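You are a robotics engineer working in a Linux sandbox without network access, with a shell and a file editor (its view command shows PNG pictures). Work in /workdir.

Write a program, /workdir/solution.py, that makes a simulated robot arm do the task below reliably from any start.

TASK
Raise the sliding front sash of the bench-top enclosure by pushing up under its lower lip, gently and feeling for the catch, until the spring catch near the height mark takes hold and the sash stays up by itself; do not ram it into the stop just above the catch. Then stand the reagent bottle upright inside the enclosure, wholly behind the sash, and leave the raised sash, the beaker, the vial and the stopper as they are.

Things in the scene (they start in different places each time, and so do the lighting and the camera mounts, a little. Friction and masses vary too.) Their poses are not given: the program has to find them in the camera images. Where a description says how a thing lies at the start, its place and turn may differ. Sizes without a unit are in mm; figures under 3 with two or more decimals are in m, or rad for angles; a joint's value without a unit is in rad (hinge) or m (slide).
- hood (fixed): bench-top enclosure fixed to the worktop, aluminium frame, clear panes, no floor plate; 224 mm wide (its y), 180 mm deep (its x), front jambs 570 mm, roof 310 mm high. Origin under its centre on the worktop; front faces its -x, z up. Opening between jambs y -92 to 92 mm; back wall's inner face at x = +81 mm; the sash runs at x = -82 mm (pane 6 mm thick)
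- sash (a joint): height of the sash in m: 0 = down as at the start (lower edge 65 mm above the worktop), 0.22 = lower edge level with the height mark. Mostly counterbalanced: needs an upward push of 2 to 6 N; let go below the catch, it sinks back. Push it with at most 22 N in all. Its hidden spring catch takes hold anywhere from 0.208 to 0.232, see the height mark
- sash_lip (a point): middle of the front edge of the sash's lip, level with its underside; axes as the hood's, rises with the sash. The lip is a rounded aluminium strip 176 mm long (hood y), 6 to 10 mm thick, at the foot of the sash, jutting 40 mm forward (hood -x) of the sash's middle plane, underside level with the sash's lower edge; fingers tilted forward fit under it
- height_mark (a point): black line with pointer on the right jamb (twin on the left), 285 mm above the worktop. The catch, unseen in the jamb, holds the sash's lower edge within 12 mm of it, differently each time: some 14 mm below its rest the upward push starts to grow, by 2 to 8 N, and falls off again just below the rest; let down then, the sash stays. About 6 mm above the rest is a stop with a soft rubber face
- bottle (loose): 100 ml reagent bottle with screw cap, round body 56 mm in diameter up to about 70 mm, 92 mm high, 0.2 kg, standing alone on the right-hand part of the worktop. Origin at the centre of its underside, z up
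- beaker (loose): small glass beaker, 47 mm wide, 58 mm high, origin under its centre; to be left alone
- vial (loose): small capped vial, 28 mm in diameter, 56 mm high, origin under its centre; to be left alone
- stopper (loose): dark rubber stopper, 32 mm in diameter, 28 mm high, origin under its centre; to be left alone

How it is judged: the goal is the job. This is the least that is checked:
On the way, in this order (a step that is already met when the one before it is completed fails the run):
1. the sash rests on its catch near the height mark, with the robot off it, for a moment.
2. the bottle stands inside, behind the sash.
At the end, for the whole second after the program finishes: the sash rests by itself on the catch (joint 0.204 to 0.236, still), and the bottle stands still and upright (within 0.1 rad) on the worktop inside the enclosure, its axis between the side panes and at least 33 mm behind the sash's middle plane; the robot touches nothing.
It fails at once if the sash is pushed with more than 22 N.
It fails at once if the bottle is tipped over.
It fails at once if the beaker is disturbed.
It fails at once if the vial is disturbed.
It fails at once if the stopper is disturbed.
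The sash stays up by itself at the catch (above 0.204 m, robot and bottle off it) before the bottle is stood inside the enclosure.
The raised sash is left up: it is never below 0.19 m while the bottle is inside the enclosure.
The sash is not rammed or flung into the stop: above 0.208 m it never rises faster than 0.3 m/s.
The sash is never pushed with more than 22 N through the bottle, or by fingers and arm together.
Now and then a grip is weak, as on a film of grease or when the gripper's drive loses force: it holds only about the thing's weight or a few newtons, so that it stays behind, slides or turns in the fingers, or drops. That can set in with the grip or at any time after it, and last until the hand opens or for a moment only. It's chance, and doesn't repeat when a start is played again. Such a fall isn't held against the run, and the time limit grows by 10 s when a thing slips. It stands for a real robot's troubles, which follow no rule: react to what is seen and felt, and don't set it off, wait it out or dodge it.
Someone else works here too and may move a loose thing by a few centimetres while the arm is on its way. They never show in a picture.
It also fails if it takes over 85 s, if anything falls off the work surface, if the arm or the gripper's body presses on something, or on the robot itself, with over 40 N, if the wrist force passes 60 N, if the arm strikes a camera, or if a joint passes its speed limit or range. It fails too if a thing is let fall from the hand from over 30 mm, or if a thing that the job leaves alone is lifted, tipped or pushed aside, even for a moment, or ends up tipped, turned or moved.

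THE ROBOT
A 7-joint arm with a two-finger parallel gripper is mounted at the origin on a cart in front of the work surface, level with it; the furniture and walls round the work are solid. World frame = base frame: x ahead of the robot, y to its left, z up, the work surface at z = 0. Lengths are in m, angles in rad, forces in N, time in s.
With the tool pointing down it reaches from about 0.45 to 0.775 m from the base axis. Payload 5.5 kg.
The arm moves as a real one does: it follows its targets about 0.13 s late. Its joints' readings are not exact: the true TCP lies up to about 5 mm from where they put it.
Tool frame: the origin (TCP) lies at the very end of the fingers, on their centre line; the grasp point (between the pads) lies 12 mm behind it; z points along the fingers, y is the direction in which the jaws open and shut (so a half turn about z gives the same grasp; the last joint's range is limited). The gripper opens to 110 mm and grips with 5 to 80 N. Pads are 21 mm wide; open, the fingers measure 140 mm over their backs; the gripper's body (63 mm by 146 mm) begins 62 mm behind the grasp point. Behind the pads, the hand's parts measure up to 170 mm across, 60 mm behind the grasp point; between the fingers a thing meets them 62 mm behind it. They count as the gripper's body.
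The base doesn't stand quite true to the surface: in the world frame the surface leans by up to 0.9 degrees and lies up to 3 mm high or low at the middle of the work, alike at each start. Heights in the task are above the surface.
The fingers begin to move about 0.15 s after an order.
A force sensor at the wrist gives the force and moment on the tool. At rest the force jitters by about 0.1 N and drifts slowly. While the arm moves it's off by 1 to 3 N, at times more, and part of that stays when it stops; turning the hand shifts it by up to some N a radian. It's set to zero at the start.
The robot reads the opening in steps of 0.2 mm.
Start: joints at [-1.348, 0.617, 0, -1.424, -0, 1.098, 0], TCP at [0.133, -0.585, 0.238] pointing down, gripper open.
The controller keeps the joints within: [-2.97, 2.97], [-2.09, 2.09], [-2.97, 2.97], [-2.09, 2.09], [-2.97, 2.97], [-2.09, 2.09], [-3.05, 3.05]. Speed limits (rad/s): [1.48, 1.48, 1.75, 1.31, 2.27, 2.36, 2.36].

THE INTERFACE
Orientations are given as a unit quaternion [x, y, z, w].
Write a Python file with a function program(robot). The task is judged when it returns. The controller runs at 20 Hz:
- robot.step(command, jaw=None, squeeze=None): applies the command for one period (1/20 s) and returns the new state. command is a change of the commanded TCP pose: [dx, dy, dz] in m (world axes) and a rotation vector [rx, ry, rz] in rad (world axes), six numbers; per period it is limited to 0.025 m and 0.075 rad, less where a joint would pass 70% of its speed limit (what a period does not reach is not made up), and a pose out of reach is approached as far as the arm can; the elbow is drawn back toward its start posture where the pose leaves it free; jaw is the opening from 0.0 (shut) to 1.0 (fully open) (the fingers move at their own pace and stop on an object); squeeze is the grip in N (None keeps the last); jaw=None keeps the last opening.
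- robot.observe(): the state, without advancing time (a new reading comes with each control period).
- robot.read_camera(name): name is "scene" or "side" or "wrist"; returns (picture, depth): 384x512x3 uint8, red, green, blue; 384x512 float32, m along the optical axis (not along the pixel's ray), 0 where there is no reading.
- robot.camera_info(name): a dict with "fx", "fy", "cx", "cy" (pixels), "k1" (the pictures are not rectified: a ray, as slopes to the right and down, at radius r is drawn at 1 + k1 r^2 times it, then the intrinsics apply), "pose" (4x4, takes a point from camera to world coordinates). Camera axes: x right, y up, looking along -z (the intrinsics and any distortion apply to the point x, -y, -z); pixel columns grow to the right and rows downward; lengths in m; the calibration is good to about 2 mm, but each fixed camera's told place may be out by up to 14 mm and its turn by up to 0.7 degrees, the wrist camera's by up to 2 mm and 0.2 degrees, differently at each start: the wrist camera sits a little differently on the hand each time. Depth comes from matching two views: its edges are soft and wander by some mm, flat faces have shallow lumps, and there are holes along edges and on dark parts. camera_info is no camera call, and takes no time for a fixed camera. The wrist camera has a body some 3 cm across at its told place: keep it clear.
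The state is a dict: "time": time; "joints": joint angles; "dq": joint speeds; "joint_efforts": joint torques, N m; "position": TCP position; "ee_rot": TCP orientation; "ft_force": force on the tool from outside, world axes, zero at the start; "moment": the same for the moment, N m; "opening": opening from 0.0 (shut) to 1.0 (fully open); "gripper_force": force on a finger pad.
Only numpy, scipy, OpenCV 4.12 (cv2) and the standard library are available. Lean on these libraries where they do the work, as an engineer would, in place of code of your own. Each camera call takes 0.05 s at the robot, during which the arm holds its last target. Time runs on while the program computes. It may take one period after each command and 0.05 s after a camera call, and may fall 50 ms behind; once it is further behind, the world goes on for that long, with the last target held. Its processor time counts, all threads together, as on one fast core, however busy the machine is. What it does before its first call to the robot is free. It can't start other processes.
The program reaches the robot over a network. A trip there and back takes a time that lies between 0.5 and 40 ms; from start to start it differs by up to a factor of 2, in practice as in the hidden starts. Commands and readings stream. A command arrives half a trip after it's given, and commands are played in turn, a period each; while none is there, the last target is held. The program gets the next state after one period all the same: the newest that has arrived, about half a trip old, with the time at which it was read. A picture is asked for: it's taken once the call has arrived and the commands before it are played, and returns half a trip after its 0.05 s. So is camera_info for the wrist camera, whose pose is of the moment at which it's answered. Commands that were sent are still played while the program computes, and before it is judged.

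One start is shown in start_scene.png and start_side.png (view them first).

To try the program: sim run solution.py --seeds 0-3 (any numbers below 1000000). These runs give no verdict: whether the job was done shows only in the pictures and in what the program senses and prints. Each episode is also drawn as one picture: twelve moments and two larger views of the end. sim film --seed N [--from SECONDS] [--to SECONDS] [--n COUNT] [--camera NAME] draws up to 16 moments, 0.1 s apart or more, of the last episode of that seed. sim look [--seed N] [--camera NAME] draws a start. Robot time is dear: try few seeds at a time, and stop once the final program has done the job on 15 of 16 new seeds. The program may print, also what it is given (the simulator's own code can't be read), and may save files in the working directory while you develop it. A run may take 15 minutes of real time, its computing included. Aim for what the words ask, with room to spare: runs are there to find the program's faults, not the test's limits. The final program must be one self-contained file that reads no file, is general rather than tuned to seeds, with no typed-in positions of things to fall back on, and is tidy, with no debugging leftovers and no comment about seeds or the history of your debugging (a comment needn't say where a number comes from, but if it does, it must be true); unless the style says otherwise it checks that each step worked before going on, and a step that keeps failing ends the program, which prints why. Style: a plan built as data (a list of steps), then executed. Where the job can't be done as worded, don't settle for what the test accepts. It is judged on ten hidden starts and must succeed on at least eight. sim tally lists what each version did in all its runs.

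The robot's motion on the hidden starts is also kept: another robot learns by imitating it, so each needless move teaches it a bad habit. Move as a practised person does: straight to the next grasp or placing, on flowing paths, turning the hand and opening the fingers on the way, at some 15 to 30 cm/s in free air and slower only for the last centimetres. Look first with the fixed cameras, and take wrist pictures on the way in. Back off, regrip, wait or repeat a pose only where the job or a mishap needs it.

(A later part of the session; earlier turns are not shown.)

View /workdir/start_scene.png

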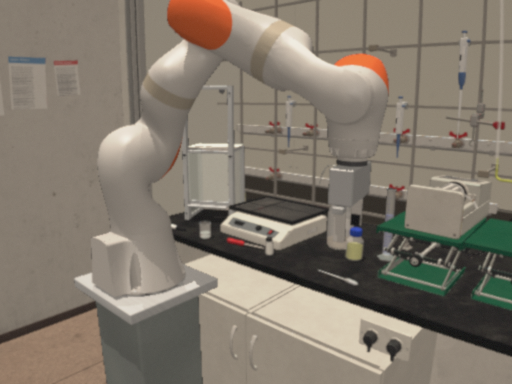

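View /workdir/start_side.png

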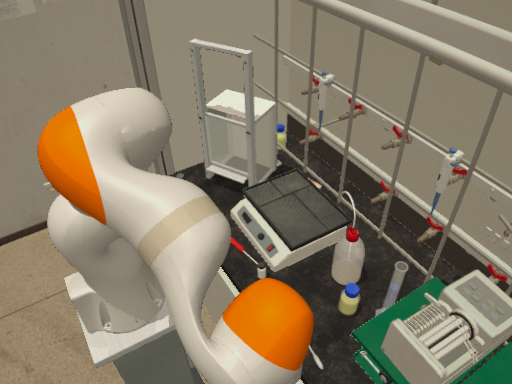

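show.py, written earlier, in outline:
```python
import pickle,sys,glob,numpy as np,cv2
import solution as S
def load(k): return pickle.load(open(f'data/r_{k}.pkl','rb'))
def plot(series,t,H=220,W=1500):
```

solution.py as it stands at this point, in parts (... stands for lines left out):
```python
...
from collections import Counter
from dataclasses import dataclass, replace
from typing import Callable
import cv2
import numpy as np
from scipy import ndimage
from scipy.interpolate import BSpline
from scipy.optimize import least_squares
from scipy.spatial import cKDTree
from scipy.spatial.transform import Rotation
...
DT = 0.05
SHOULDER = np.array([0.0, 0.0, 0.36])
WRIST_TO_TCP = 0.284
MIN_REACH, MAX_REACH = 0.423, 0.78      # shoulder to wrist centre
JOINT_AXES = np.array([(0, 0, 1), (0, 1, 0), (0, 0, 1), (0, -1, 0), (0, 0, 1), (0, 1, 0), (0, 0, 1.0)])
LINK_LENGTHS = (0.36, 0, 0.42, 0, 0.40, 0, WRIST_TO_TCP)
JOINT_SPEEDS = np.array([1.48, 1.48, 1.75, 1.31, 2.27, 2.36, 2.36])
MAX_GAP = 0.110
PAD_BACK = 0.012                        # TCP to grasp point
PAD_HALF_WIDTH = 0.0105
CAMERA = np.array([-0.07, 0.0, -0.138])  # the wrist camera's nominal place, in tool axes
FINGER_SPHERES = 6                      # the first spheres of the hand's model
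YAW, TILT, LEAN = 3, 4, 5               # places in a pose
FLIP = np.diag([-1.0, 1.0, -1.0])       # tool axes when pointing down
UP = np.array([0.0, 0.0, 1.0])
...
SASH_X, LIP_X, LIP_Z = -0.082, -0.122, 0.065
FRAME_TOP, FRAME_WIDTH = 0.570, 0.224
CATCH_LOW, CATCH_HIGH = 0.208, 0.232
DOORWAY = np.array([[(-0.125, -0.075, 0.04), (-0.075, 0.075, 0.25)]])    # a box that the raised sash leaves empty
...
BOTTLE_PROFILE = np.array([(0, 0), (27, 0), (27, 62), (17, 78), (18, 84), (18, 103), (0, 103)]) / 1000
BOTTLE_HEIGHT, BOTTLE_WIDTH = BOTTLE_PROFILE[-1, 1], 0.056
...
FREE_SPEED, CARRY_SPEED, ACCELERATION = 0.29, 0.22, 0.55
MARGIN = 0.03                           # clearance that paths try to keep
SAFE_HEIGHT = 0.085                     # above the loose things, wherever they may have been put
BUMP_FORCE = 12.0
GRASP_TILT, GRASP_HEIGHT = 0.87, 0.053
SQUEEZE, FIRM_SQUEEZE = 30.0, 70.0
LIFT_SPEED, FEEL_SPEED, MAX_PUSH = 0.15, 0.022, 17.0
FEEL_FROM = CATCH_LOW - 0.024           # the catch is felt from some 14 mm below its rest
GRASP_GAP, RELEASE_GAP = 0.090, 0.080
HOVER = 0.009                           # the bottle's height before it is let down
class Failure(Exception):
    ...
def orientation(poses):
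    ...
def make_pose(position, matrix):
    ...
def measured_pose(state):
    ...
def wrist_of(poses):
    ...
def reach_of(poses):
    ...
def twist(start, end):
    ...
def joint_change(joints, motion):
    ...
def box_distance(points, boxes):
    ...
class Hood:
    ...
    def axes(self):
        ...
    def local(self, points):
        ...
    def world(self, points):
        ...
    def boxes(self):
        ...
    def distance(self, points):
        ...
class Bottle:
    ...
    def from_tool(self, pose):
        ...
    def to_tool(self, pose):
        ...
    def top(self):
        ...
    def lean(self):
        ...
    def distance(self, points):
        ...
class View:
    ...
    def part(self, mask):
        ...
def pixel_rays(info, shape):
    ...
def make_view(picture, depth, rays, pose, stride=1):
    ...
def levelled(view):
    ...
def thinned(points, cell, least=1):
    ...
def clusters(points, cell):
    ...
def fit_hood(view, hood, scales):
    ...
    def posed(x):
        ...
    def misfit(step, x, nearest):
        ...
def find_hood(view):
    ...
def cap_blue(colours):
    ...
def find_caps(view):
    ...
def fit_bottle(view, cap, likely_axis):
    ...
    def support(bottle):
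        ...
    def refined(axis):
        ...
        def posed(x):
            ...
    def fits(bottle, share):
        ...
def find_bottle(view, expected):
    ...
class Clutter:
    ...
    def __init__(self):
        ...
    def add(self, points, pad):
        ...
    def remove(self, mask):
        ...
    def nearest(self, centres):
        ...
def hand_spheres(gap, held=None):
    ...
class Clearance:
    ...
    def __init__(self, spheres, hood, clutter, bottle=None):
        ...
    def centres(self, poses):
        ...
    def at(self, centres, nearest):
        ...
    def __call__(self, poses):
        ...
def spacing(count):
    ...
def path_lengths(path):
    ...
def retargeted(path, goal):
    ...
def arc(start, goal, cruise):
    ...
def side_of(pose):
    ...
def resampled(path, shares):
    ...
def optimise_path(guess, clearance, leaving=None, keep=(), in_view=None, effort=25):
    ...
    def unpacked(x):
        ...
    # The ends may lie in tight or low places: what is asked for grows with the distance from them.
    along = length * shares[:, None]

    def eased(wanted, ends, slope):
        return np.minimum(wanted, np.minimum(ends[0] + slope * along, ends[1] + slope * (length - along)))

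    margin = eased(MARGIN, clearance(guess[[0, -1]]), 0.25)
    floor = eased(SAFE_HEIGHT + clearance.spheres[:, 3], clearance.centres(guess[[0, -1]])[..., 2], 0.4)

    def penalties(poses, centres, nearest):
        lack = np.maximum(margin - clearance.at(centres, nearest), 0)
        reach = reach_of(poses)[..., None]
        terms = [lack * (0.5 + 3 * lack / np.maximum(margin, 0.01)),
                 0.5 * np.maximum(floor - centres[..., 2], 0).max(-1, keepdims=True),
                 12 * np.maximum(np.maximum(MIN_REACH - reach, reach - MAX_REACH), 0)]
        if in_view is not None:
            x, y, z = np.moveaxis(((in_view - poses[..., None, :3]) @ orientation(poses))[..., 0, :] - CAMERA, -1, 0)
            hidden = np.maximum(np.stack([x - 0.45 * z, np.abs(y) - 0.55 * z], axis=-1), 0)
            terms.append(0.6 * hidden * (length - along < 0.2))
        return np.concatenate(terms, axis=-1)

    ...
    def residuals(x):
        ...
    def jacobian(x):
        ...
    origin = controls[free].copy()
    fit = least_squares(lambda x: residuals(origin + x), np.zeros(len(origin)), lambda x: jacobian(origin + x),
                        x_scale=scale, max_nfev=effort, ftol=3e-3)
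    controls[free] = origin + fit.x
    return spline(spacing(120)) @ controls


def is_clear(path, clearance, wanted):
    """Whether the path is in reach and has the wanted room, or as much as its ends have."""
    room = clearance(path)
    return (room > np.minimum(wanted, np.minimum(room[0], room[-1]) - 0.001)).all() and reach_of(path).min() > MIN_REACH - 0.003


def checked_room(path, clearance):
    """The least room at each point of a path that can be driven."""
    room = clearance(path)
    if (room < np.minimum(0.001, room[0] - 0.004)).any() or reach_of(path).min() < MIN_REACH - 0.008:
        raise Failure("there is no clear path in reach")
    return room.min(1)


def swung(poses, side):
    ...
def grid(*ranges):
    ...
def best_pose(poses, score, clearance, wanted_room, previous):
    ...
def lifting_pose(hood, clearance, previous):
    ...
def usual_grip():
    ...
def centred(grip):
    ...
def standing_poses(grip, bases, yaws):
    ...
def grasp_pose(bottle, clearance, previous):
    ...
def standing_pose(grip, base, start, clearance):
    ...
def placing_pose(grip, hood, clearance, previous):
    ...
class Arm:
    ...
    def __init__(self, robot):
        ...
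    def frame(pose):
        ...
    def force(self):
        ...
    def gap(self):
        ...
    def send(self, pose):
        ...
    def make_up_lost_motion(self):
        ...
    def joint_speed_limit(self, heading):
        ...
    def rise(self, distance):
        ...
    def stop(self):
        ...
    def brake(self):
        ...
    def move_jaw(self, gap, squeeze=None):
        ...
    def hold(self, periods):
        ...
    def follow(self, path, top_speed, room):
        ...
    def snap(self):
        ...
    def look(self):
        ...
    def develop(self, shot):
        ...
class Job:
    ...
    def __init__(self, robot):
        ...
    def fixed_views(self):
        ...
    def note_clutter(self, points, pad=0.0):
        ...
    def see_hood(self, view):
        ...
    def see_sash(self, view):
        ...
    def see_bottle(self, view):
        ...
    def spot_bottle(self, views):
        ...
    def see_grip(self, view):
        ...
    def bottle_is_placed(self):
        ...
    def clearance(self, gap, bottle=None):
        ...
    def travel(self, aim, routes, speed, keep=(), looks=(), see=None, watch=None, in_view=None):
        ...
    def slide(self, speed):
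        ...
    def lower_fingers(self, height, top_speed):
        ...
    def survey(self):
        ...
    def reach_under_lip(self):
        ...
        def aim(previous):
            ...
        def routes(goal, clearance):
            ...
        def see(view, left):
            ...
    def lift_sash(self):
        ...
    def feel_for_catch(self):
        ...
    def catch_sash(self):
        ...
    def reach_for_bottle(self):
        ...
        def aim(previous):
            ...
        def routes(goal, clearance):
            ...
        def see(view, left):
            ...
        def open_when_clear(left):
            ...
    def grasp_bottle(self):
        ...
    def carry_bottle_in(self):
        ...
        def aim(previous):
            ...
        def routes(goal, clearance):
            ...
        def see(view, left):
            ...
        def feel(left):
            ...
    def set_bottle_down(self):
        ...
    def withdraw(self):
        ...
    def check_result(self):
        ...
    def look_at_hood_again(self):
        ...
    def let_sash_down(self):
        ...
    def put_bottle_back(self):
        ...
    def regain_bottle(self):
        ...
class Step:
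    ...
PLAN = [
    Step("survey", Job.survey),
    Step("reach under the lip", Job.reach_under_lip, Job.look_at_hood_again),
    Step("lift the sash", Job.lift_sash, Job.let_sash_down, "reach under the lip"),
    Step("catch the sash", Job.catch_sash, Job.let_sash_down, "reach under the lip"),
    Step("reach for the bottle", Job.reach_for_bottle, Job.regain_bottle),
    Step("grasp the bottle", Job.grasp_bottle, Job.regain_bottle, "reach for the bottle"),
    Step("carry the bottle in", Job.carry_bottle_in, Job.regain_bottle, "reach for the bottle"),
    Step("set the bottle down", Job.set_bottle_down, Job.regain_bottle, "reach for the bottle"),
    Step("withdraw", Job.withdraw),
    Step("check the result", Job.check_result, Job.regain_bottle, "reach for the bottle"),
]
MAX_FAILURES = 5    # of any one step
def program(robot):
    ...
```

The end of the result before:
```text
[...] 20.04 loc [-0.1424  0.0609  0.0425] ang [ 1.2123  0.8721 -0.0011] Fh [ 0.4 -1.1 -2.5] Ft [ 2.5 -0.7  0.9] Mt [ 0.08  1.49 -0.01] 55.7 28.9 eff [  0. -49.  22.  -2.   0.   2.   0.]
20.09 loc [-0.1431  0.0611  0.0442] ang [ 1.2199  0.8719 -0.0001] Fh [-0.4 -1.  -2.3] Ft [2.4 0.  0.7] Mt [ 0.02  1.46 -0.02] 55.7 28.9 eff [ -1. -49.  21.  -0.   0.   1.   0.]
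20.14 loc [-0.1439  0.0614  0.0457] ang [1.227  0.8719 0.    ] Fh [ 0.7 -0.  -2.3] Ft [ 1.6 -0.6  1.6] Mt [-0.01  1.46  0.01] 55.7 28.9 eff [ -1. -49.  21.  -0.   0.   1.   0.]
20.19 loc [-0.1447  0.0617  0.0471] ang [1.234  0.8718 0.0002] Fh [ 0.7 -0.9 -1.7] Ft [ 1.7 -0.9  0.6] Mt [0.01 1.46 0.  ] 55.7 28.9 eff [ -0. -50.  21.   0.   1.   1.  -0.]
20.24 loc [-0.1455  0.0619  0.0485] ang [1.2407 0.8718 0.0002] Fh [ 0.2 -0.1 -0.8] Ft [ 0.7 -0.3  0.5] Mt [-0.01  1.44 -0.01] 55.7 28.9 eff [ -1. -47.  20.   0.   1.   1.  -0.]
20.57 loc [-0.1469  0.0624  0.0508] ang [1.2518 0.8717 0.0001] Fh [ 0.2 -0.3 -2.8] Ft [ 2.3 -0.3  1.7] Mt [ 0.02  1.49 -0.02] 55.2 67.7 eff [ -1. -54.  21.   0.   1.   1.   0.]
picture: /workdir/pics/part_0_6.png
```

```bash
cd /workdir && cat > pp.py <<'E'
from show import *
k=sys.argv[1]; log,pics,ev=load(k); t0,t1=map(float,sys.argv[2:4])
H=[e[3][0] for e in ev if e[0]=='fit_hood' and e[3][1]>100 and e[1]<t1][-1]; hood=S.Hood(H[:3],H[3],H[4]); print(H)
for e in ev:
    if e[0]=='checked_room' and t0<e[1]<t1:
        p,c=e[3]; print('--',e[1]); L=S.path_lengths(p)
        for i in np.linspace(0,len(p)-1,16).astype(int): print(round(L[-1]-L[i],3),hood.local(p[i,:3]),round(p[i,3]-hood.yaw,2),round(S.reach_of(p[i]),4),round(c[i].min(),4),c[i].argmin())
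E
python3 pp.py 17 13 20; python3 pp.py 13 13 19.6; cat fake.py sweep.py
```

```text
[0.5355 0.335  0.0004 0.3736 0.2111]
-- 13.5417
0.109 [-0.2752 -0.6354  0.1194] -0.16 0.5101 0.0269 0
0.106 [-0.2752 -0.6365  0.1175] -0.16 0.5114 0.0261 0
0.101 [-0.275  -0.6384  0.1141] -0.16 0.5136 0.0248 0
0.095 [-0.2748 -0.6405  0.1099] -0.15 0.5163 0.0234 0
0.087 [-0.2743 -0.6427  0.1049] -0.15 0.5192 0.0222 0
0.079 [-0.2736 -0.6446  0.0991] -0.14 0.5224 0.0215 0
0.07 [-0.2726 -0.6463  0.0927] -0.13 0.5256 0.0216 0
0.061 [-0.2714 -0.6476  0.0859] -0.13 0.529 0.0224 0
0.051 [-0.27   -0.6486  0.0788] -0.12 0.5323 0.023 0
0.042 [-0.2685 -0.6494  0.0717] -0.12 0.5357 0.022 0
0.033 [-0.2668 -0.6499  0.0648] -0.11 0.539 0.0182 3
0.024 [-0.2652 -0.6502  0.0582] -0.1 0.5423 0.0155 3
0.017 [-0.2636 -0.6504  0.0522] -0.1 0.5453 0.0144 3
0.01 [-0.2621 -0.6504  0.0469] -0.09 0.5481 0.0144 3
0.004 [-0.2609 -0.6505  0.0426] -0.09 0.5504 0.0145 3
0.0 [-0.2599 -0.6505  0.0392] -0.09 0.5523 0.0146 0
-- 14.0083
0.028 [-0.2655 -0.6501  0.0596] -0.1 0.5416 0.0149 3
0.027 [-0.2654 -0.6501  0.059 ] -0.1 0.5419 0.0147 3
0.025 [-0.2651 -0.6502  0.0579] -0.1 0.5424 0.0143 3
0.024 [-0.2648 -0.6501  0.0566] -0.1 0.5429 0.0139 3
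0.022 [-0.2645 -0.6501  0.0551] -0.1 0.5436 0.0136 3
0.02 [-0.2641 -0.65    0.0535] -0.1 0.5442 0.0134 3
0.018 [-0.2637 -0.6498  0.0516] -0.1 0.5449 0.0133 3
0.015 [-0.2633 -0.6496  0.0497] -0.1 0.5457 0.0134 3
0.013 [-0.2629 -0.6494  0.0478] -0.1 0.5464 0.0136 3
0.011 [-0.2625 -0.6492  0.0459] -0.09 0.5472 0.0138 3
0.008 [-0.2621 -0.649   0.0441] -0.09 0.5479 0.014 3
0.006 [-0.2616 -0.6489  0.0423] -0.09 0.5487 0.0142 3
0.004 [-0.2613 -0.6488  0.0408] -0.09 0.5494 0.0144 3
0.002 [-0.2609 -0.6487  0.0395] -0.09 0.5501 0.0145 3
0.001 [-0.2606 -0.6486  0.0384] -0.09 0.5506 0.0146 3
0.0 [-0.2603 -0.6486  0.0375] -0.09 0.5511 0.0146 0
-- 14.7583
1.259 [-0.2603 -0.6486  0.0375] -0.09 0.5511 0.0296 3
1.224 [-0.2625 -0.6439  0.0722] -0.07 0.541 0.0321 27
1.181 [-0.2697 -0.6221  0.1084] -0.01 0.5251 0.0285 28
1.128 [-0.277  -0.5782  0.1353] 0.11 0.5044 0.0277 27
1.061 [-0.2806 -0.5136  0.1528] 0.29 0.4789 0.0547 27
0.981 [-0.2784 -0.435   0.165 ] 0.51 0.4515 0.0457 27
0.895 [-0.2714 -0.3488  0.1734] 0.78 0.4317 0.0679 27
0.802 [-0.2612 -0.2605  0.1783] 1.09 0.4243 0.086 27
0.713 [-0.2497 -0.1727  0.1783] 1.36 0.423 0.0683 27
0.627 [-0.239  -0.0894  0.1716] 1.56 0.4249 0.0619 27
0.552 [-0.2305 -0.0169  0.1558] 1.67 0.428 0.0326 10
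0.481 [-0.2072  0.035   0.115 ] 1.59 0.4267 0.0313 16
0.372 [-0.1504  0.0574  0.0387] 1.23 0.4228 0.0209 16
0.227 [-0.0842  0.053  -0.0115] 0.75 0.4226 0.0161 3
0.096 [-0.036   0.0312  0.0076] 0.31 0.4222 0.0131 11
0.0 [-0.0095  0.005   0.0537] -0.01 0.4308 0.017 9
-- 18.8917
0.497 [-0.2049  0.037   0.1115] 1.57 0.4265 0.0348 16
0.484 [-0.1971  0.0432  0.1042] 1.53 0.4254 0.0332 16
0.469 [-0.1867  0.0505  0.1053] 1.48 0.4239 0.0296 24
0.455 [-0.1757  0.0576  0.1099] 1.44 0.4237 0.0228 24
0.444 [-0.1667  0.0635  0.1093] 1.4 0.4246 0.0178 24
0.428 [-0.1609  0.0664  0.0947] 1.37 0.4254 0.0189 25
0.396 [-0.1522  0.0643  0.0645] 1.29 0.4254 0.0257 16
0.35 [-0.1342  0.0573  0.0258] 1.14 0.4251 0.0216 16
0.281 [-0.1054  0.0494 -0.003 ] 0.92 0.4233 0.019 27
0.204 [-0.0731  0.0426 -0.014 ] 0.66 0.4222 0.0143 3
0.14 [-0.0517  0.0345 -0.0142] 0.45 0.4231 0.0171 3
0.097 [-0.0414  0.0254 -0.0079] 0.3 0.4225 0.016 11
0.066 [-0.0336  0.0165  0.0032] 0.2 0.4223 0.0127 11
0.041 [-0.0254  0.009   0.0195] 0.11 0.4231 0.0146 11
0.019 [-0.0168  0.0036  0.039 ] 0.05 0.4254 0.016 11
0.0 [-0.0068  0.      0.0543] 0.0 0.4314 0.017 12
[0.5449 0.3228 0.0035 0.4832 0.2247]
-- 13.1667
0.268 [-0.2888 -0.3846  0.1381] -1.52 0.429 0.0331 3
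0.261 [-0.2925 -0.3911  0.1363] -1.54 0.4299 0.0317 3
0.248 [-0.2987 -0.4022  0.1331] -1.57 0.4316 0.0285 3
0.232 [-0.3064 -0.4155  0.1288] -1.61 0.434 0.0232 3
0.213 [-0.3153 -0.4307  0.1235] -1.65 0.437 0.02 3
0.193 [-0.3252 -0.4473  0.1171] -1.7 0.4409 0.029 3
0.171 [-0.3358 -0.4647  0.1096] -1.75 0.4457 0.0389 4
0.149 [-0.3468 -0.4826  0.1013] -1.8 0.4517 0.0334 17
0.126 [-0.3578 -0.5006  0.0922] -1.85 0.4588 0.0343 17
0.103 [-0.3685 -0.5183  0.0828] -1.9 0.467 0.0426 18
0.081 [-0.3786 -0.5354  0.0733] -1.94 0.476 0.05 19
0.06 [-0.3879 -0.5515  0.064 ] -1.98 0.4854 0.0365 0
0.041 [-0.396  -0.5662  0.0554] -2.02 0.4949 0.025 0
0.025 [-0.403  -0.5792  0.0478] -2.05 0.5037 0.0174 3
0.011 [-0.4088 -0.5901  0.0414] -2.07 0.5115 0.0146 3
0.0 [-0.4132 -0.5985  0.0365] -2.09 0.5177 0.0146 0
-- 13.8333
0.1 [-0.3698 -0.5204  0.0816] -1.9 0.468 0.0432 18
0.097 [-0.3711 -0.5227  0.0804] -1.91 0.4692 0.044 18
0.092 [-0.3734 -0.5265  0.0783] -1.92 0.4712 0.0457 18
0.086 [-0.3761 -0.5312  0.0757] -1.93 0.4737 0.0483 18
0.079 [-0.3792 -0.5366  0.0727] -1.95 0.4767 0.0502 19
0.071 [-0.3826 -0.5424  0.0694] -1.96 0.48 0.0447 0
0.063 [-0.3861 -0.5487  0.0659] -1.98 0.4837 0.0389 0
0.055 [-0.3897 -0.5552  0.0622] -1.99 0.4878 0.0333 0
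0.047 [-0.3933 -0.5618  0.0584] -2.01 0.492 0.0281 0
0.038 [-0.3969 -0.5684  0.0547] -2.02 0.4963 0.0234 3
0.03 [-0.4003 -0.5747  0.051 ] -2.04 0.5006 0.0194 3
0.023 [-0.4034 -0.5808  0.0475] -2.05 0.5048 0.0168 3
0.016 [-0.4063 -0.5863  0.0443] -2.06 0.5087 0.0152 3
0.009 [-0.4089 -0.5913  0.0415] -2.07 0.5123 0.0144 3
0.004 [-0.4111 -0.5954  0.0391] -2.08 0.5153 0.0143 3
0.0 [-0.4127 -0.5986  0.0372] -2.09 0.5177 0.0146 0
-- 14.2583
0.025 [-0.4018 -0.5777  0.0493] -2.04 0.5027 0.0167 3
0.024 [-0.4021 -0.5783  0.0489] -2.04 0.5031 0.0165 3
0.023 [-0.4027 -0.5793  0.0484] -2.05 0.5038 0.0161 3
0.021 [-0.4033 -0.5806  0.0477] -2.05 0.5047 0.0157 3
0.02 [-0.4039 -0.582   0.0469] -2.05 0.5057 0.0153 3
0.018 [-0.4047 -0.5835  0.046 ] -2.06 0.5067 0.015 3
0.016 [-0.4054 -0.5851  0.0452] -2.06 0.5079 0.0147 3
0.014 [-0.4061 -0.5867  0.0443] -2.06 0.5091 0.0144 3
0.012 [-0.4069 -0.5884  0.0434] -2.07 0.5103 0.0143 3
0.01 [-0.4076 -0.5901  0.0425] -2.07 0.5115 0.0142 3
0.008 [-0.4084 -0.5917  0.0416] -2.07 0.5127 0.0142 3
0.006 [-0.4091 -0.5932  0.0407] -2.08 0.5139 0.0142 3
0.004 [-0.4097 -0.5947  0.0399] -2.08 0.5149 0.0143 3
0.002 [-0.4104 -0.5959  0.0392] -2.08 0.5159 0.0144 3
0.001 [-0.4109 -0.597   0.0386] -2.08 0.5167 0.0145 3
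0.0 [-0.4113 -0.5979  0.0381] -2.09 0.5173 0.0146 0
-- 15.0083
1.021 [-0.4113 -0.5979  0.0381] -2.09 0.5173 0.0439 18
0.988 [-0.4093 -0.5936  0.0701] -2.08 0.5076 0.0462 18
0.946 [-0.3998 -0.5739  0.1055] -2.07 0.4912 0.0521 17
0.894 [-0.3811 -0.5346  0.1341] -2.05 0.4693 0.0723 17
0.827 [-0.3537 -0.4775  0.1549] -2.01 0.4475 0.0655 27
0.75 [-0.3208 -0.4089  0.1703] -1.97 0.433 0.0337 27
0.666 [-0.2869 -0.3336  0.1791] -1.9 0.4259 0.0397 25
0.584 [-0.2552 -0.2572  0.1798] -1.78 0.4232 0.0275 25
0.508 [-0.2261 -0.1876  0.1715] -1.63 0.423 0.0261 25
0.443 [-0.2013 -0.1288  0.158 ] -1.45 0.4229 0.0275 13
0.39 [-0.183  -0.0812  0.1474] -1.3 0.4235 0.0347 13
0.344 [-0.1618 -0.0512  0.1275] -1.14 0.4233 0.0306 27
0.282 [-0.1247 -0.0441  0.0826] -0.94 0.4226 0.0287 13
0.198 [-0.0778 -0.0405  0.044 ] -0.66 0.4226 0.0152 0
0.098 [-0.0343 -0.0235  0.0386] -0.32 0.4221 0.0138 8
0.0 [-0.0082  0.0022  0.0523] 0.0 0.4263 0.017 12
-- 19.4
0.178 [-0.0687 -0.0383  0.0405] -0.59 0.4224 0.0167 0
0.173 [-0.0662 -0.0377  0.0397] -0.58 0.4224 0.0169 0
0.164 [-0.062  -0.0364  0.0387] -0.55 0.4223 0.017 13
0.153 [-0.057  -0.0347  0.038 ] -0.51 0.4222 0.0165 13
0.141 [-0.0516 -0.0327  0.0376] -0.47 0.4222 0.0161 13
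0.128 [-0.0458 -0.0304  0.0377] -0.43 0.4221 0.0158 13
0.113 [-0.0399 -0.0277  0.0383] -0.38 0.4222 0.0156 13
0.099 [-0.0342 -0.0247  0.0394] -0.33 0.4223 0.0153 8
0.083 [-0.0288 -0.0215  0.0409] -0.28 0.4225 0.0131 8
0.069 [-0.0239 -0.0181  0.0428] -0.23 0.4229 0.0129 8
0.054 [-0.0195 -0.0146  0.0449] -0.18 0.4234 0.0132 8
0.04 [-0.0158 -0.0111  0.0471] -0.13 0.424 0.0138 8
0.028 [-0.0126 -0.0078  0.0492] -0.09 0.4248 0.0145 8
0.017 [-0.0101 -0.0048  0.0512] -0.06 0.4255 0.0154 8
0.007 [-0.0082 -0.0021  0.0529] -0.02 0.4262 0.0165 8
0.0 [-0.0068 -0.      0.0543] 0.0 0.4269 0.017 14
# offline dry run of the motions: kinematic robot with lag, start pictures only
import pickle,sys,numpy as np,time
from kin import *
import solution as S
S.DBG=lambda *a:None
np.set_printoptions(precision=3,suppress=True,linewidth=200)
class F:
    def __init__(s,k):
        s.d=pickle.load(open(f'data/s_{k}.pkl','rb')); s.s=dict(s.d['state']); s.q=s.s['joints']; s.Q=[]; s.p,s.R=fk(s.q)[:2]; s.u=[s.q,s.q]
    def observe(s): return s.s
    def camera_info(s,n): return s.d[n][2]
    def read_camera(s,n): return (s.d[n][0],s.d[n][1]*(n!='wrist'))
    def step(s,c,jaw=None,squeeze=None):
        n=dict(s.s); s.p=s.p+c[:3]; s.R=Ro.from_rotvec(c[3:]).as_matrix()@s.R; q=ik(s.q,s.p,s.R); f=np.max(abs(q-s.q)/VM/.05)
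        if f>.7: q=s.q+(q-s.q)*.7/f
        s.q=q; s.p,s.R=fk(q)[:2]; m=n['joints']+.47*(.75*s.u[-2]+.25*s.u[-1]-n['joints']); s.u.append(q); n['dq']=(m-n['joints'])*20; n['joints']=m
        p,R=fk(m)[:2]; n['position']=p; n['ee_rot']=Ro.from_matrix(R).as_quat(); n['time']+=.05; n['opening']=.056/.11; s.s=n
        s.Q.append(np.r_[n['time'],S.measured_pose(n),q,f,np.linalg.norm(c[:3])*20]); return n
OC=S.checked_room
def run(k,verbose=False,hood=None,bottle=None):
    f=F(k); j=S.Job(f); j.survey(); j.see_grip=lambda v:False; j.see_bottle=lambda v:True
    j.clutter.pads[:]=.002
    if hood is not None: j.hood=S.Hood(np.r_[hood[:2],0],hood[2])
    if bottle is not None: j.bottle.base[:2]=bottle
    def checked(p,c):
        r=c(p)[:,6:]; i=r.min(1).argmin(); o.append(f'room {r.min()*1e3:3.0f}@{i:3d}/{r[i].argmin()+6:2d} len {S.path_lengths(p)[-1]:.2f} fin {c(p)[:,:6].min()*1e3:.0f}@{c(p)[:,:6].min(1).argmin()} re {S.reach_of(p).min():.3f}'); verbose and print(np.c_[p,c(p).min(1),c(p).argmin(1)][::6]); return OC(p,c)
    S.checked_room=checked
    def lift():
        for _ in range(30): j.arm.rise(.205/30)
        j.arm.hold(4); j.hood.sash=.21
    def down():
        j.arm.rise(-.01); j.bottle,j.grip=j.grip.from_tool(j.arm.pose),None
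    out=f'{k} H{np.r_[j.hood.origin[:2],j.hood.yaw]} B{j.bottle.base[:2]}'
    try:
      for st in (j.reach_under_lip,lift,j.reach_for_bottle,j.grasp_bottle,j.carry_bottle_in,down,j.withdraw):
        o=[]; n=len(f.Q); st(); Q=np.array(f.Q[n:])
        if o: out+=f'\n    {st.__name__[:9]:9s} {len(Q)*.05:.1f}s {o[0]} {j.arm.pose[3:].round(2)} q2,5,7 {abs(Q[:,7:14]).max(0)[[1,4,6]].round(1)} f {Q[:,14].max():.2f}'
    except S.Failure as e: out+=f'\n    FAIL {st.__name__} {e} {o}'
    return out
def job(a): return run(*a)
if __name__=='__main__':
    from multiprocessing import Pool
    with Pool(4) as P:
        for o in P.map(job,[(k,) for k in range(12)]): print(o)
from fake import *
import re
from multiprocessing import Pool
r=np.random.default_rng(int(sys.argv[1])); A=[(k,) for k in range(32)]
while len(A)<100:
    h=np.array([r.uniform(.528,.62),r.uniform(.31,.375),r.uniform(.33,.68)]); b=np.array([r.uniform(.38,.555),r.uniform(-.41,-.24)])
    if np.hypot(*(b-[.615,-.275]))<.095 or np.hypot(*h[:2])<.618 or h[1]+.112*np.cos(h[2])+.09*np.sin(h[2])>.5: continue
    A.append((int(r.integers(12)),False,h,b))
n=0
with Pool(4) as P:
    for o in P.map(job,A):
        rooms=[int(x) for x in re.findall(r'room +(-?\d+)',o)]; q=[[float(y) for y in x.split()] for x in re.findall(r'q2,5,7 \[(.*?)\]',o)]; f=[float(x) for x in re.findall(r' f (\S+)',o)]; T=[float(x) for x in re.findall(r' (\d+\.\d)s ',o)]
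        if 'FAIL' in o or min(rooms)<8 or max(x[2] for x in q)>2.3 or max(x[1] for x in q)>1.5 or max(f)>.7 or max(T)>6.8: print(o); n+=1
print(n)
```

```bash
cd /workdir && python3 - <<'E'
s=open('base.py').read()
s=s.replace("""    floor = eased(SAFE_HEIGHT + clearance.spheres[:, 3], clearance.centres(guess[[0, -1]])[..., 2], 0.4)
""","""    heights = SAFE_HEIGHT + clearance.spheres[:, 3], clearance.centres(guess[[0, -1]])[..., 2]
    liked_floor, hard_floor = eased(*heights, 0.4), eased(*heights, 0.06)
""")
s=s.replace("""                 0.5 * np.maximum(floor - centres[..., 2], 0).max(-1, keepdims=True),
""","""                 0.5 * np.maximum(liked_floor - centres[..., 2], 0).max(-1, keepdims=True),
                 12 * np.maximum(hard_floor - centres[..., 2], 0).max(-1, keepdims=True),
""")
s=s.replace('''def is_clear(path, clearance, wanted):
    """Whether the path is in reach and has the wanted room, or as much as its ends have."""
    room = clearance(path)
    return (room > np.minimum(wanted, np.minimum(room[0], room[-1]) - 0.001)).all() and reach_of(path).min() > MIN_REACH - 0.003
''','''def sag(path):
    """How far the path dips toward the worktop, below both its ends."""
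    return min(path[0, 2], path[-1, 2], SAFE_HEIGHT) - path[:, 2].min()


def is_clear(path, clearance, wanted):
    """Whether the path is in reach and has the wanted room, or as much as its ends have."""
    room = clearance(path)
    roomy = (room > np.minimum(wanted, np.minimum(room[0], room[-1]) - 0.001)).all()
    return roomy and sag(path) < 0.001 and reach_of(path).min() > MIN_REACH - 0.003
''')
s=s.replace("""    if (room < np.minimum(0.001, room[0] - 0.004)).any() or reach_of(path).min() < MIN_REACH - 0.008:
""","""    touches = (room < np.minimum(0.001, room[0] - 0.004)).any() or sag(path) > 0.004
    if touches or reach_of(path).min() < MIN_REACH - 0.008:
""")
open('base.py','w').write(s)
s=open('fake.py').read()
s=s.replace("re {S.reach_of(p).min():.3f}'","re {S.reach_of(p).min():.3f} sag {(min(p[-1,2],.085)-p[len(p)//3:,2].min())*1e3:.0f}'")
open('fake.py','w').write(s)
E
cat base.py job.py > solution.py; export OMP_NUM_THREADS=1; python3 -c "
from fake import *
print(run(6,False,np.array([.545,.322,.48])));print(run(11,False,np.array([.5355,.335,.374])))"; python3 sweep.py 1
```

```text
6 H[0.545 0.322 0.48 ] B[ 0.461 -0.387]
    reach_und 5.7s room  21@119/ 7 len 1.21 fin 4@119 re 0.422 sag 0 [0.48 0.75 0.56] q2,5,7 [1.3 0.3 1.6] f 0.61
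    reach_for 3.5s room  20@119/21 len 0.78 fin -9@0 re 0.423 sag 0 [-1.6   0.87  0.  ] q2,5,7 [1.3 0.4 1.6] f 0.51
    carry_bot 5.6s room  12@112/ 8 len 1.04 fin 13@102 re 0.422 sag 0 [0.48 0.87 0.  ] q2,5,7 [1.3 0.4 1.9] f 0.39
    withdraw  2.3s room  16@ 18/ 8 len 0.32 fin 8@7 re 0.422 sag 24 [-0.31  0.87  0.  ] q2,5,7 [1.2 0.4 1.4] f 0.46
11 H[0.535 0.335 0.374] B[ 0.526 -0.364]
    reach_und 5.9s room  23@ 88/11 len 1.26 fin 3@119 re 0.423 sag 0 [0.37 0.72 0.35] q2,5,7 [1.2 0.4 1.7] f 0.60
    reach_for 4.8s room  17@ 33/26 len 1.05 fin -1@0 re 0.423 sag 0 [0.29 0.87 0.  ] q2,5,7 [1.  1.4 2.5] f 0.63
    carry_bot 7.4s room  14@114/ 8 len 1.26 fin 19@105 re 0.422 sag 0 [0.37 0.87 0.  ] q2,5,7 [1.  2.8 2.6] f 0.75
    withdraw  2.0s room  16@ 20/ 8 len 0.28 fin 9@6 re 0.423 sag 25 [-0.27  0.87  0.  ] q2,5,7 [1.2 0.6 0.9] f 0.56
11 H[0.532 0.338 0.355] B[ 0.526 -0.364]
    reach_und 5.8s room  23@119/26 len 1.28 fin 3@119 re 0.423 sag 0 [0.36 0.67 0.28] q2,5,7 [1.1 0.8 2. ] f 0.60
    reach_for 4.5s room  20@119/21 len 0.90 fin 2@0 re 0.423 sag 0 [0.29 0.87 0.  ] q2,5,7 [1.1 1.1 2.3] f 0.62
    carry_bot 6.3s room  14@113/ 8 len 1.25 fin 19@104 re 0.422 sag 0 [0.36 0.87 0.  ] q2,5,7 [1.1 1.9 2.3] f 0.60
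    withdraw  2.0s room  16@ 25/ 8 len 0.28 fin 9@5 re 0.422 sag 26 [-0.24  0.87  0.  ] q2,5,7 [1.2 0.9 0.7] f 0.63
14 H[0.562 0.374 0.419] B[ 0.429 -0.25 ]
    reach_und 4.9s room  28@119/ 7 len 1.10 fin 3@119 re 0.423 sag 0 [0.42 0.64 0.07] q2,5,7 [1.  0.5 0.9] f 0.61
    reach_for 4.1s room  20@119/21 len 0.83 fin 6@0 re 0.423 sag 0 [0.57 0.87 0.  ] q2,5,7 [1.1 0.8 2.4] f 0.61
    carry_bot 5.2s room  14@114/11 len 1.01 fin 18@105 re 0.422 sag 0 [0.42 0.87 0.  ] q2,5,7 [1.3 0.8 2.4] f 0.48
    withdraw  1.9s room  16@  7/14 len 0.28 fin 9@4 re 0.422 sag 5 [1.14 0.87 0.  ] q2,5,7 [1.2 0.7 1. ] f 0.54
6 H[0.567 0.317 0.552] B[ 0.447 -0.287]
    reach_und 5.5s room  21@119/ 7 len 1.19 fin 4@119 re 0.423 sag 0 [0.55 0.75 0.63] q2,5,7 [1.4 0.3 1.4] f 0.61
    reach_for 3.7s room   5@  0/22 len 0.81 fin -11@0 re 0.423 sag 0 [-1.82  0.87  0.  ] q2,5,7 [1.3 0.3 1.7] f 0.59
    carry_bot 4.8s room  13@113/ 8 len 0.90 fin 14@103 re 0.422 sag 0 [0.55 0.87 0.  ] q2,5,7 [1.3 0.5 1.9] f 0.40
    withdraw  2.1s room  16@ 18/ 8 len 0.34 fin 9@3 re 0.423 sag 20 [-0.25  0.87  0.  ] q2,5,7 [1.2 0.7 1.3] f 0.57
1 H[0.535 0.327 0.597] B[ 0.502 -0.388]
    reach_und 5.6s room  19@ 85/11 len 1.20 fin 4@119 re 0.423 sag 0 [0.6 0.7 0.7] q2,5,7 [1.3 0.5 1.6] f 0.61
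    reach_for 3.6s room  19@119/11 len 0.81 fin -12@0 re 0.423 sag 0 [-1.06  0.87  0.  ] q2,5,7 [1.2 0.5 1.3] f 0.54
    carry_bot 6.4s room   8@101/19 len 1.11 fin 10@101 re 0.422 sag 0 [0.6  0.87 0.  ] q2,5,7 [1.2 0.4 1.8] f 0.50
    withdraw  4.8s room   6@ 46/24 len 0.61 fin 10@0 re 0.418 sag 16 [-0.31  0.87  0.  ] q2,5,7 [1.3 0.4 1.4] f 0.46
6 H[0.556 0.336 0.659] B[ 0.415 -0.242]
    reach_und 5.5s room  19@119/26 len 1.20 fin 4@119 re 0.423 sag 0 [0.66 0.7  0.7 ] q2,5,7 [1.4 0.2 1.3] f 0.61
    reach_for 4.0s room  12@  0/22 len 0.93 fin -12@0 re 0.423 sag 0 [-2.23  0.87  0.  ] q2,5,7 [1.3 0.3 2. ] f 0.46
    carry_bot 5.3s room  12@113/ 8 len 0.99 fin 13@104 re 0.421 sag 0 [0.66 0.87 0.  ] q2,5,7 [1.4 0.8 2.2] f 0.46
    withdraw  2.9s room  16@  7/17 len 0.39 fin 9@5 re 0.423 sag 8 [-0.2   0.87  0.  ] q2,5,7 [1.2 1.  1.4] f 0.76
6 H[0.53  0.342 0.67 ] B[ 0.43  -0.283]
    reach_und 5.6s room  14@119/26 len 1.22 fin 3@119 re 0.423 sag 0 [0.67 0.64 0.7 ] q2,5,7 [1.3 0.3 1.4] f 0.62
    reach_for 3.6s room  14@  0/26 len 0.82 fin -10@0 re 0.423 sag 0 [-1.88  0.87  0.  ] q2,5,7 [1.3 0.4 1.8] f 0.42
    carry_bot 7.5s room  13@114/11 len 1.45 fin 14@106 re 0.422 sag 0 [0.67 0.87 0.  ] q2,5,7 [1.3 1.9 1.8] f 0.58
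    withdraw  2.2s room  16@ 22/11 len 0.32 fin 9@6 re 0.422 sag 23 [1.43 0.87 0.  ] q2,5,7 [1.2 0.6 1. ] f 0.56
6 H[0.541 0.357 0.427] B[ 0.403 -0.402]
    reach_und 5.8s room  22@ 87/11 len 1.26 fin 3@119 re 0.423 sag 0 [0.43 0.67 0.28] q2,5,7 [1.1 0.6 1.8] f 0.60
    reach_for 3.8s room  20@ 19/11 len 0.90 fin 2@0 re 0.423 sag 0 [-1.68  0.87  0.  ] q2,5,7 [1.3 0.5 1.5] f 0.51
    carry_bot 5.4s room   7@  1/27 len 1.05 fin 21@105 re 0.422 sag 0 [0.43 0.87 0.  ] q2,5,7 [1.3 0.4 1.8] f 0.37
    withdraw  1.7s room  16@ 21/ 8 len 0.23 fin 9@4 re 0.423 sag 31 [-0.11  0.87  0.  ] q2,5,7 [1.2 0.3 1.3] f 0.54
3 H[0.555 0.316 0.589] B[ 0.494 -0.307]
    reach_und 5.5s room  21@119/ 7 len 1.19 fin 4@119 re 0.423 sag 0 [0.59 0.72 0.7 ] q2,5,7 [1.4 0.3 1.4] f 0.61
    reach_for 3.3s room  15@119/19 len 0.73 fin -12@0 re 0.423 sag 0 [-1.66  0.87  0.  ] q2,5,7 [1.3 0.4 1.7] f 0.53
    carry_bot 5.3s room  11@109/ 8 len 0.96 fin 11@99 re 0.422 sag 0 [0.59 0.87 0.  ] q2,5,7 [1.3 0.5 1.9] f 0.41
    withdraw  3.9s room  15@ 13/ 9 len 0.61 fin 8@7 re 0.422 sag 10 [-0.3   0.87  0.  ] q2,5,7 [1.6 2.1 3. ] f 0.72
0 H[0.536 0.324 0.475] B[ 0.461 -0.26 ]
    reach_und 5.8s room  21@119/ 7 len 1.23 fin 4@119 re 0.423 sag 0 [0.48 0.75 0.56] q2,5,7 [1.3 0.4 1.6] f 0.61
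    reach_for 5.1s room  20@119/21 len 0.89 fin -9@0 re 0.423 sag 0 [0.44 0.87 0.  ] q2,5,7 [1.2 0.6 1.9] f 0.61
    carry_bot 6.4s room   7@101/16 len 1.07 fin 9@102 re 0.422 sag 0 [0.48 0.87 0.  ] q2,5,7 [1.3 0.4 1.9] f 0.36
    withdraw  5.9s room   5@ 43/24 len 0.85 fin 10@0 re 0.418 sag 15 [1.41 0.87 0.  ] q2,5,7 [1.2 0.6 2. ] f 0.44
6 H[0.557 0.311 0.619] B[ 0.391 -0.394]
    reach_und 5.4s room  14@119/26 len 1.18 fin 3@119 re 0.423 sag 0 [0.62 0.64 0.7 ] q2,5,7 [1.3 0.3 1.3] f 0.61
    reach_for 3.7s room   9@  4/11 len 0.85 fin -10@0 re 0.423 sag 0 [-1.69  0.87  0.  ] q2,5,7 [1.3 0.4 1.5] f 0.50
    carry_bot 6.1s room   7@  1/27 len 1.08 fin 10@102 re 0.422 sag 0 [0.62 0.87 0.  ] q2,5,7 [1.3 0.5 1.9] f 0.37
    withdraw  3.9s room  13@119/19 len 0.62 fin 7@5 re 0.422 sag 5 [-0.29  0.87  0.  ] q2,5,7 [1.7 2.  3. ] f 0.72
3 H[0.578 0.324 0.603] B[ 0.429 -0.255]
    reach_und 4.7s room  14@119/14 len 1.12 fin 5@119 re 0.423 sag 0 [ 0.6   0.53 -0.14] q2,5,7 [0.9 0.2 0.8] f 0.59
    FAIL reach_for_bottle there is no clear path in reach ['room  -2@115/17 len 0.73 fin 5@0 re 0.423 sag 0']
6 H[0.567 0.318 0.668] B[ 0.501 -0.268]
    reach_und 4.8s room  10@119/14 len 1.11 fin 5@119 re 0.422 sag 0 [ 0.67  0.5  -0.21] q2,5,7 [0.9 0.2 0.9] f 0.50
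    reach_for 3.1s room   6@  0/ 8 len 0.66 fin 5@0 re 0.423 sag 0 [0.41 0.87 0.  ] q2,5,7 [1.3 0.2 1.6] f 0.55
    carry_bot 4.5s room  14@113/11 len 0.86 fin 22@102 re 0.423 sag 0 [0.67 0.87 0.  ] q2,5,7 [1.3 0.3 1.6] f 0.41
    withdraw  2.0s room  16@  8/14 len 0.25 fin 9@6 re 0.423 sag 16 [1.18 0.87 0.  ] q2,5,7 [1.2 0.3 1.2] f 0.54
6 H[0.543 0.328 0.477] B[ 0.463 -0.274]
    reach_und 5.8s room  20@119/26 len 1.23 fin 3@119 re 0.423 sag 0 [0.48 0.7  0.49] q2,5,7 [1.2 0.4 1.5] f 0.61
    reach_for 4.5s room  20@  0/26 len 0.89 fin -5@0 re 0.423 sag 0 [0.42 0.87 0.  ] q2,5,7 [1.1 1.1 2.5] f 0.62
    carry_bot 5.9s room  11@112/11 len 1.05 fin 10@105 re 0.421 sag 0 [0.48 0.87 0.  ] q2,5,7 [1.4 1.  2.5] f 0.41
    withdraw  4.5s room  14@ 58/25 len 0.70 fin 7@8 re 0.421 sag 19 [1.4  0.87 0.  ] q2,5,7 [2.1 1.9 3. ] f 0.85
8 H[0.564 0.329 0.667] B[ 0.426 -0.289]
    reach_und 5.5s room  17@119/26 len 1.19 fin 4@119 re 0.422 sag 0 [0.67 0.67 0.7 ] q2,5,7 [1.4 0.2 1.2] f 0.62
    reach_for 3.8s room  15@119/23 len 0.86 fin -11@0 re 0.423 sag 0 [-2.05  0.87  0.  ] q2,5,7 [1.3 0.3 1.9] f 0.45
    carry_bot 5.1s room  12@112/ 8 len 0.94 fin 13@101 re 0.422 sag 0 [0.67 0.87 0.  ] q2,5,7 [1.3 0.5 2. ] f 0.41
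    withdraw  2.6s room  16@ 14/ 8 len 0.38 fin 9@4 re 0.423 sag 5 [-0.2   0.87  0.  ] q2,5,7 [1.2 0.9 1.3] f 0.71
2 H[0.537 0.334 0.49 ] B[ 0.536 -0.339]
    reach_und 5.8s room  20@119/26 len 1.24 fin 3@119 re 0.423 sag 0 [0.49 0.7  0.49] q2,5,7 [1.2 0.4 1.6] f 0.61
    reach_for 4.6s room  20@  0/26 len 0.96 fin -5@0 re 0.423 sag 0 [0.34 0.87 0.  ] q2,5,7 [1.1 1.1 2.3] f 0.64
    carry_bot 6.3s room  11@106/16 len 1.13 fin 10@104 re 0.421 sag 0 [0.49 0.87 0.  ] q2,5,7 [1.3 1.  2.3] f 0.42
    withdraw  4.4s room  15@ 14/ 8 len 0.76 fin 9@7 re 0.422 sag 3 [1.43 0.87 0.  ] q2,5,7 [2.  2.2 3. ] f 0.60
3 H[0.53  0.329 0.603] B[ 0.384 -0.382]
    reach_und 5.6s room  19@119/26 len 1.22 fin 4@119 re 0.423 sag 0 [0.6 0.7 0.7] q2,5,7 [1.3 0.5 1.6] f 0.62
    reach_for 3.6s room  19@  0/26 len 0.81 fin -12@0 re 0.423 sag 0 [-1.68  0.87  0.  ] q2,5,7 [1.3 0.5 1.6] f 0.53
    carry_bot 7.9s room  12@113/11 len 1.50 fin 12@107 re 0.421 sag 0 [0.6  0.87 0.  ] q2,5,7 [1.3 2.1 1.6] f 0.55
    withdraw  4.7s room  11@ 43/24 len 0.63 fin 5@40 re 0.419 sag 14 [1.41 0.87 0.  ] q2,5,7 [1.2 0.6 1.2] f 0.57
16
```

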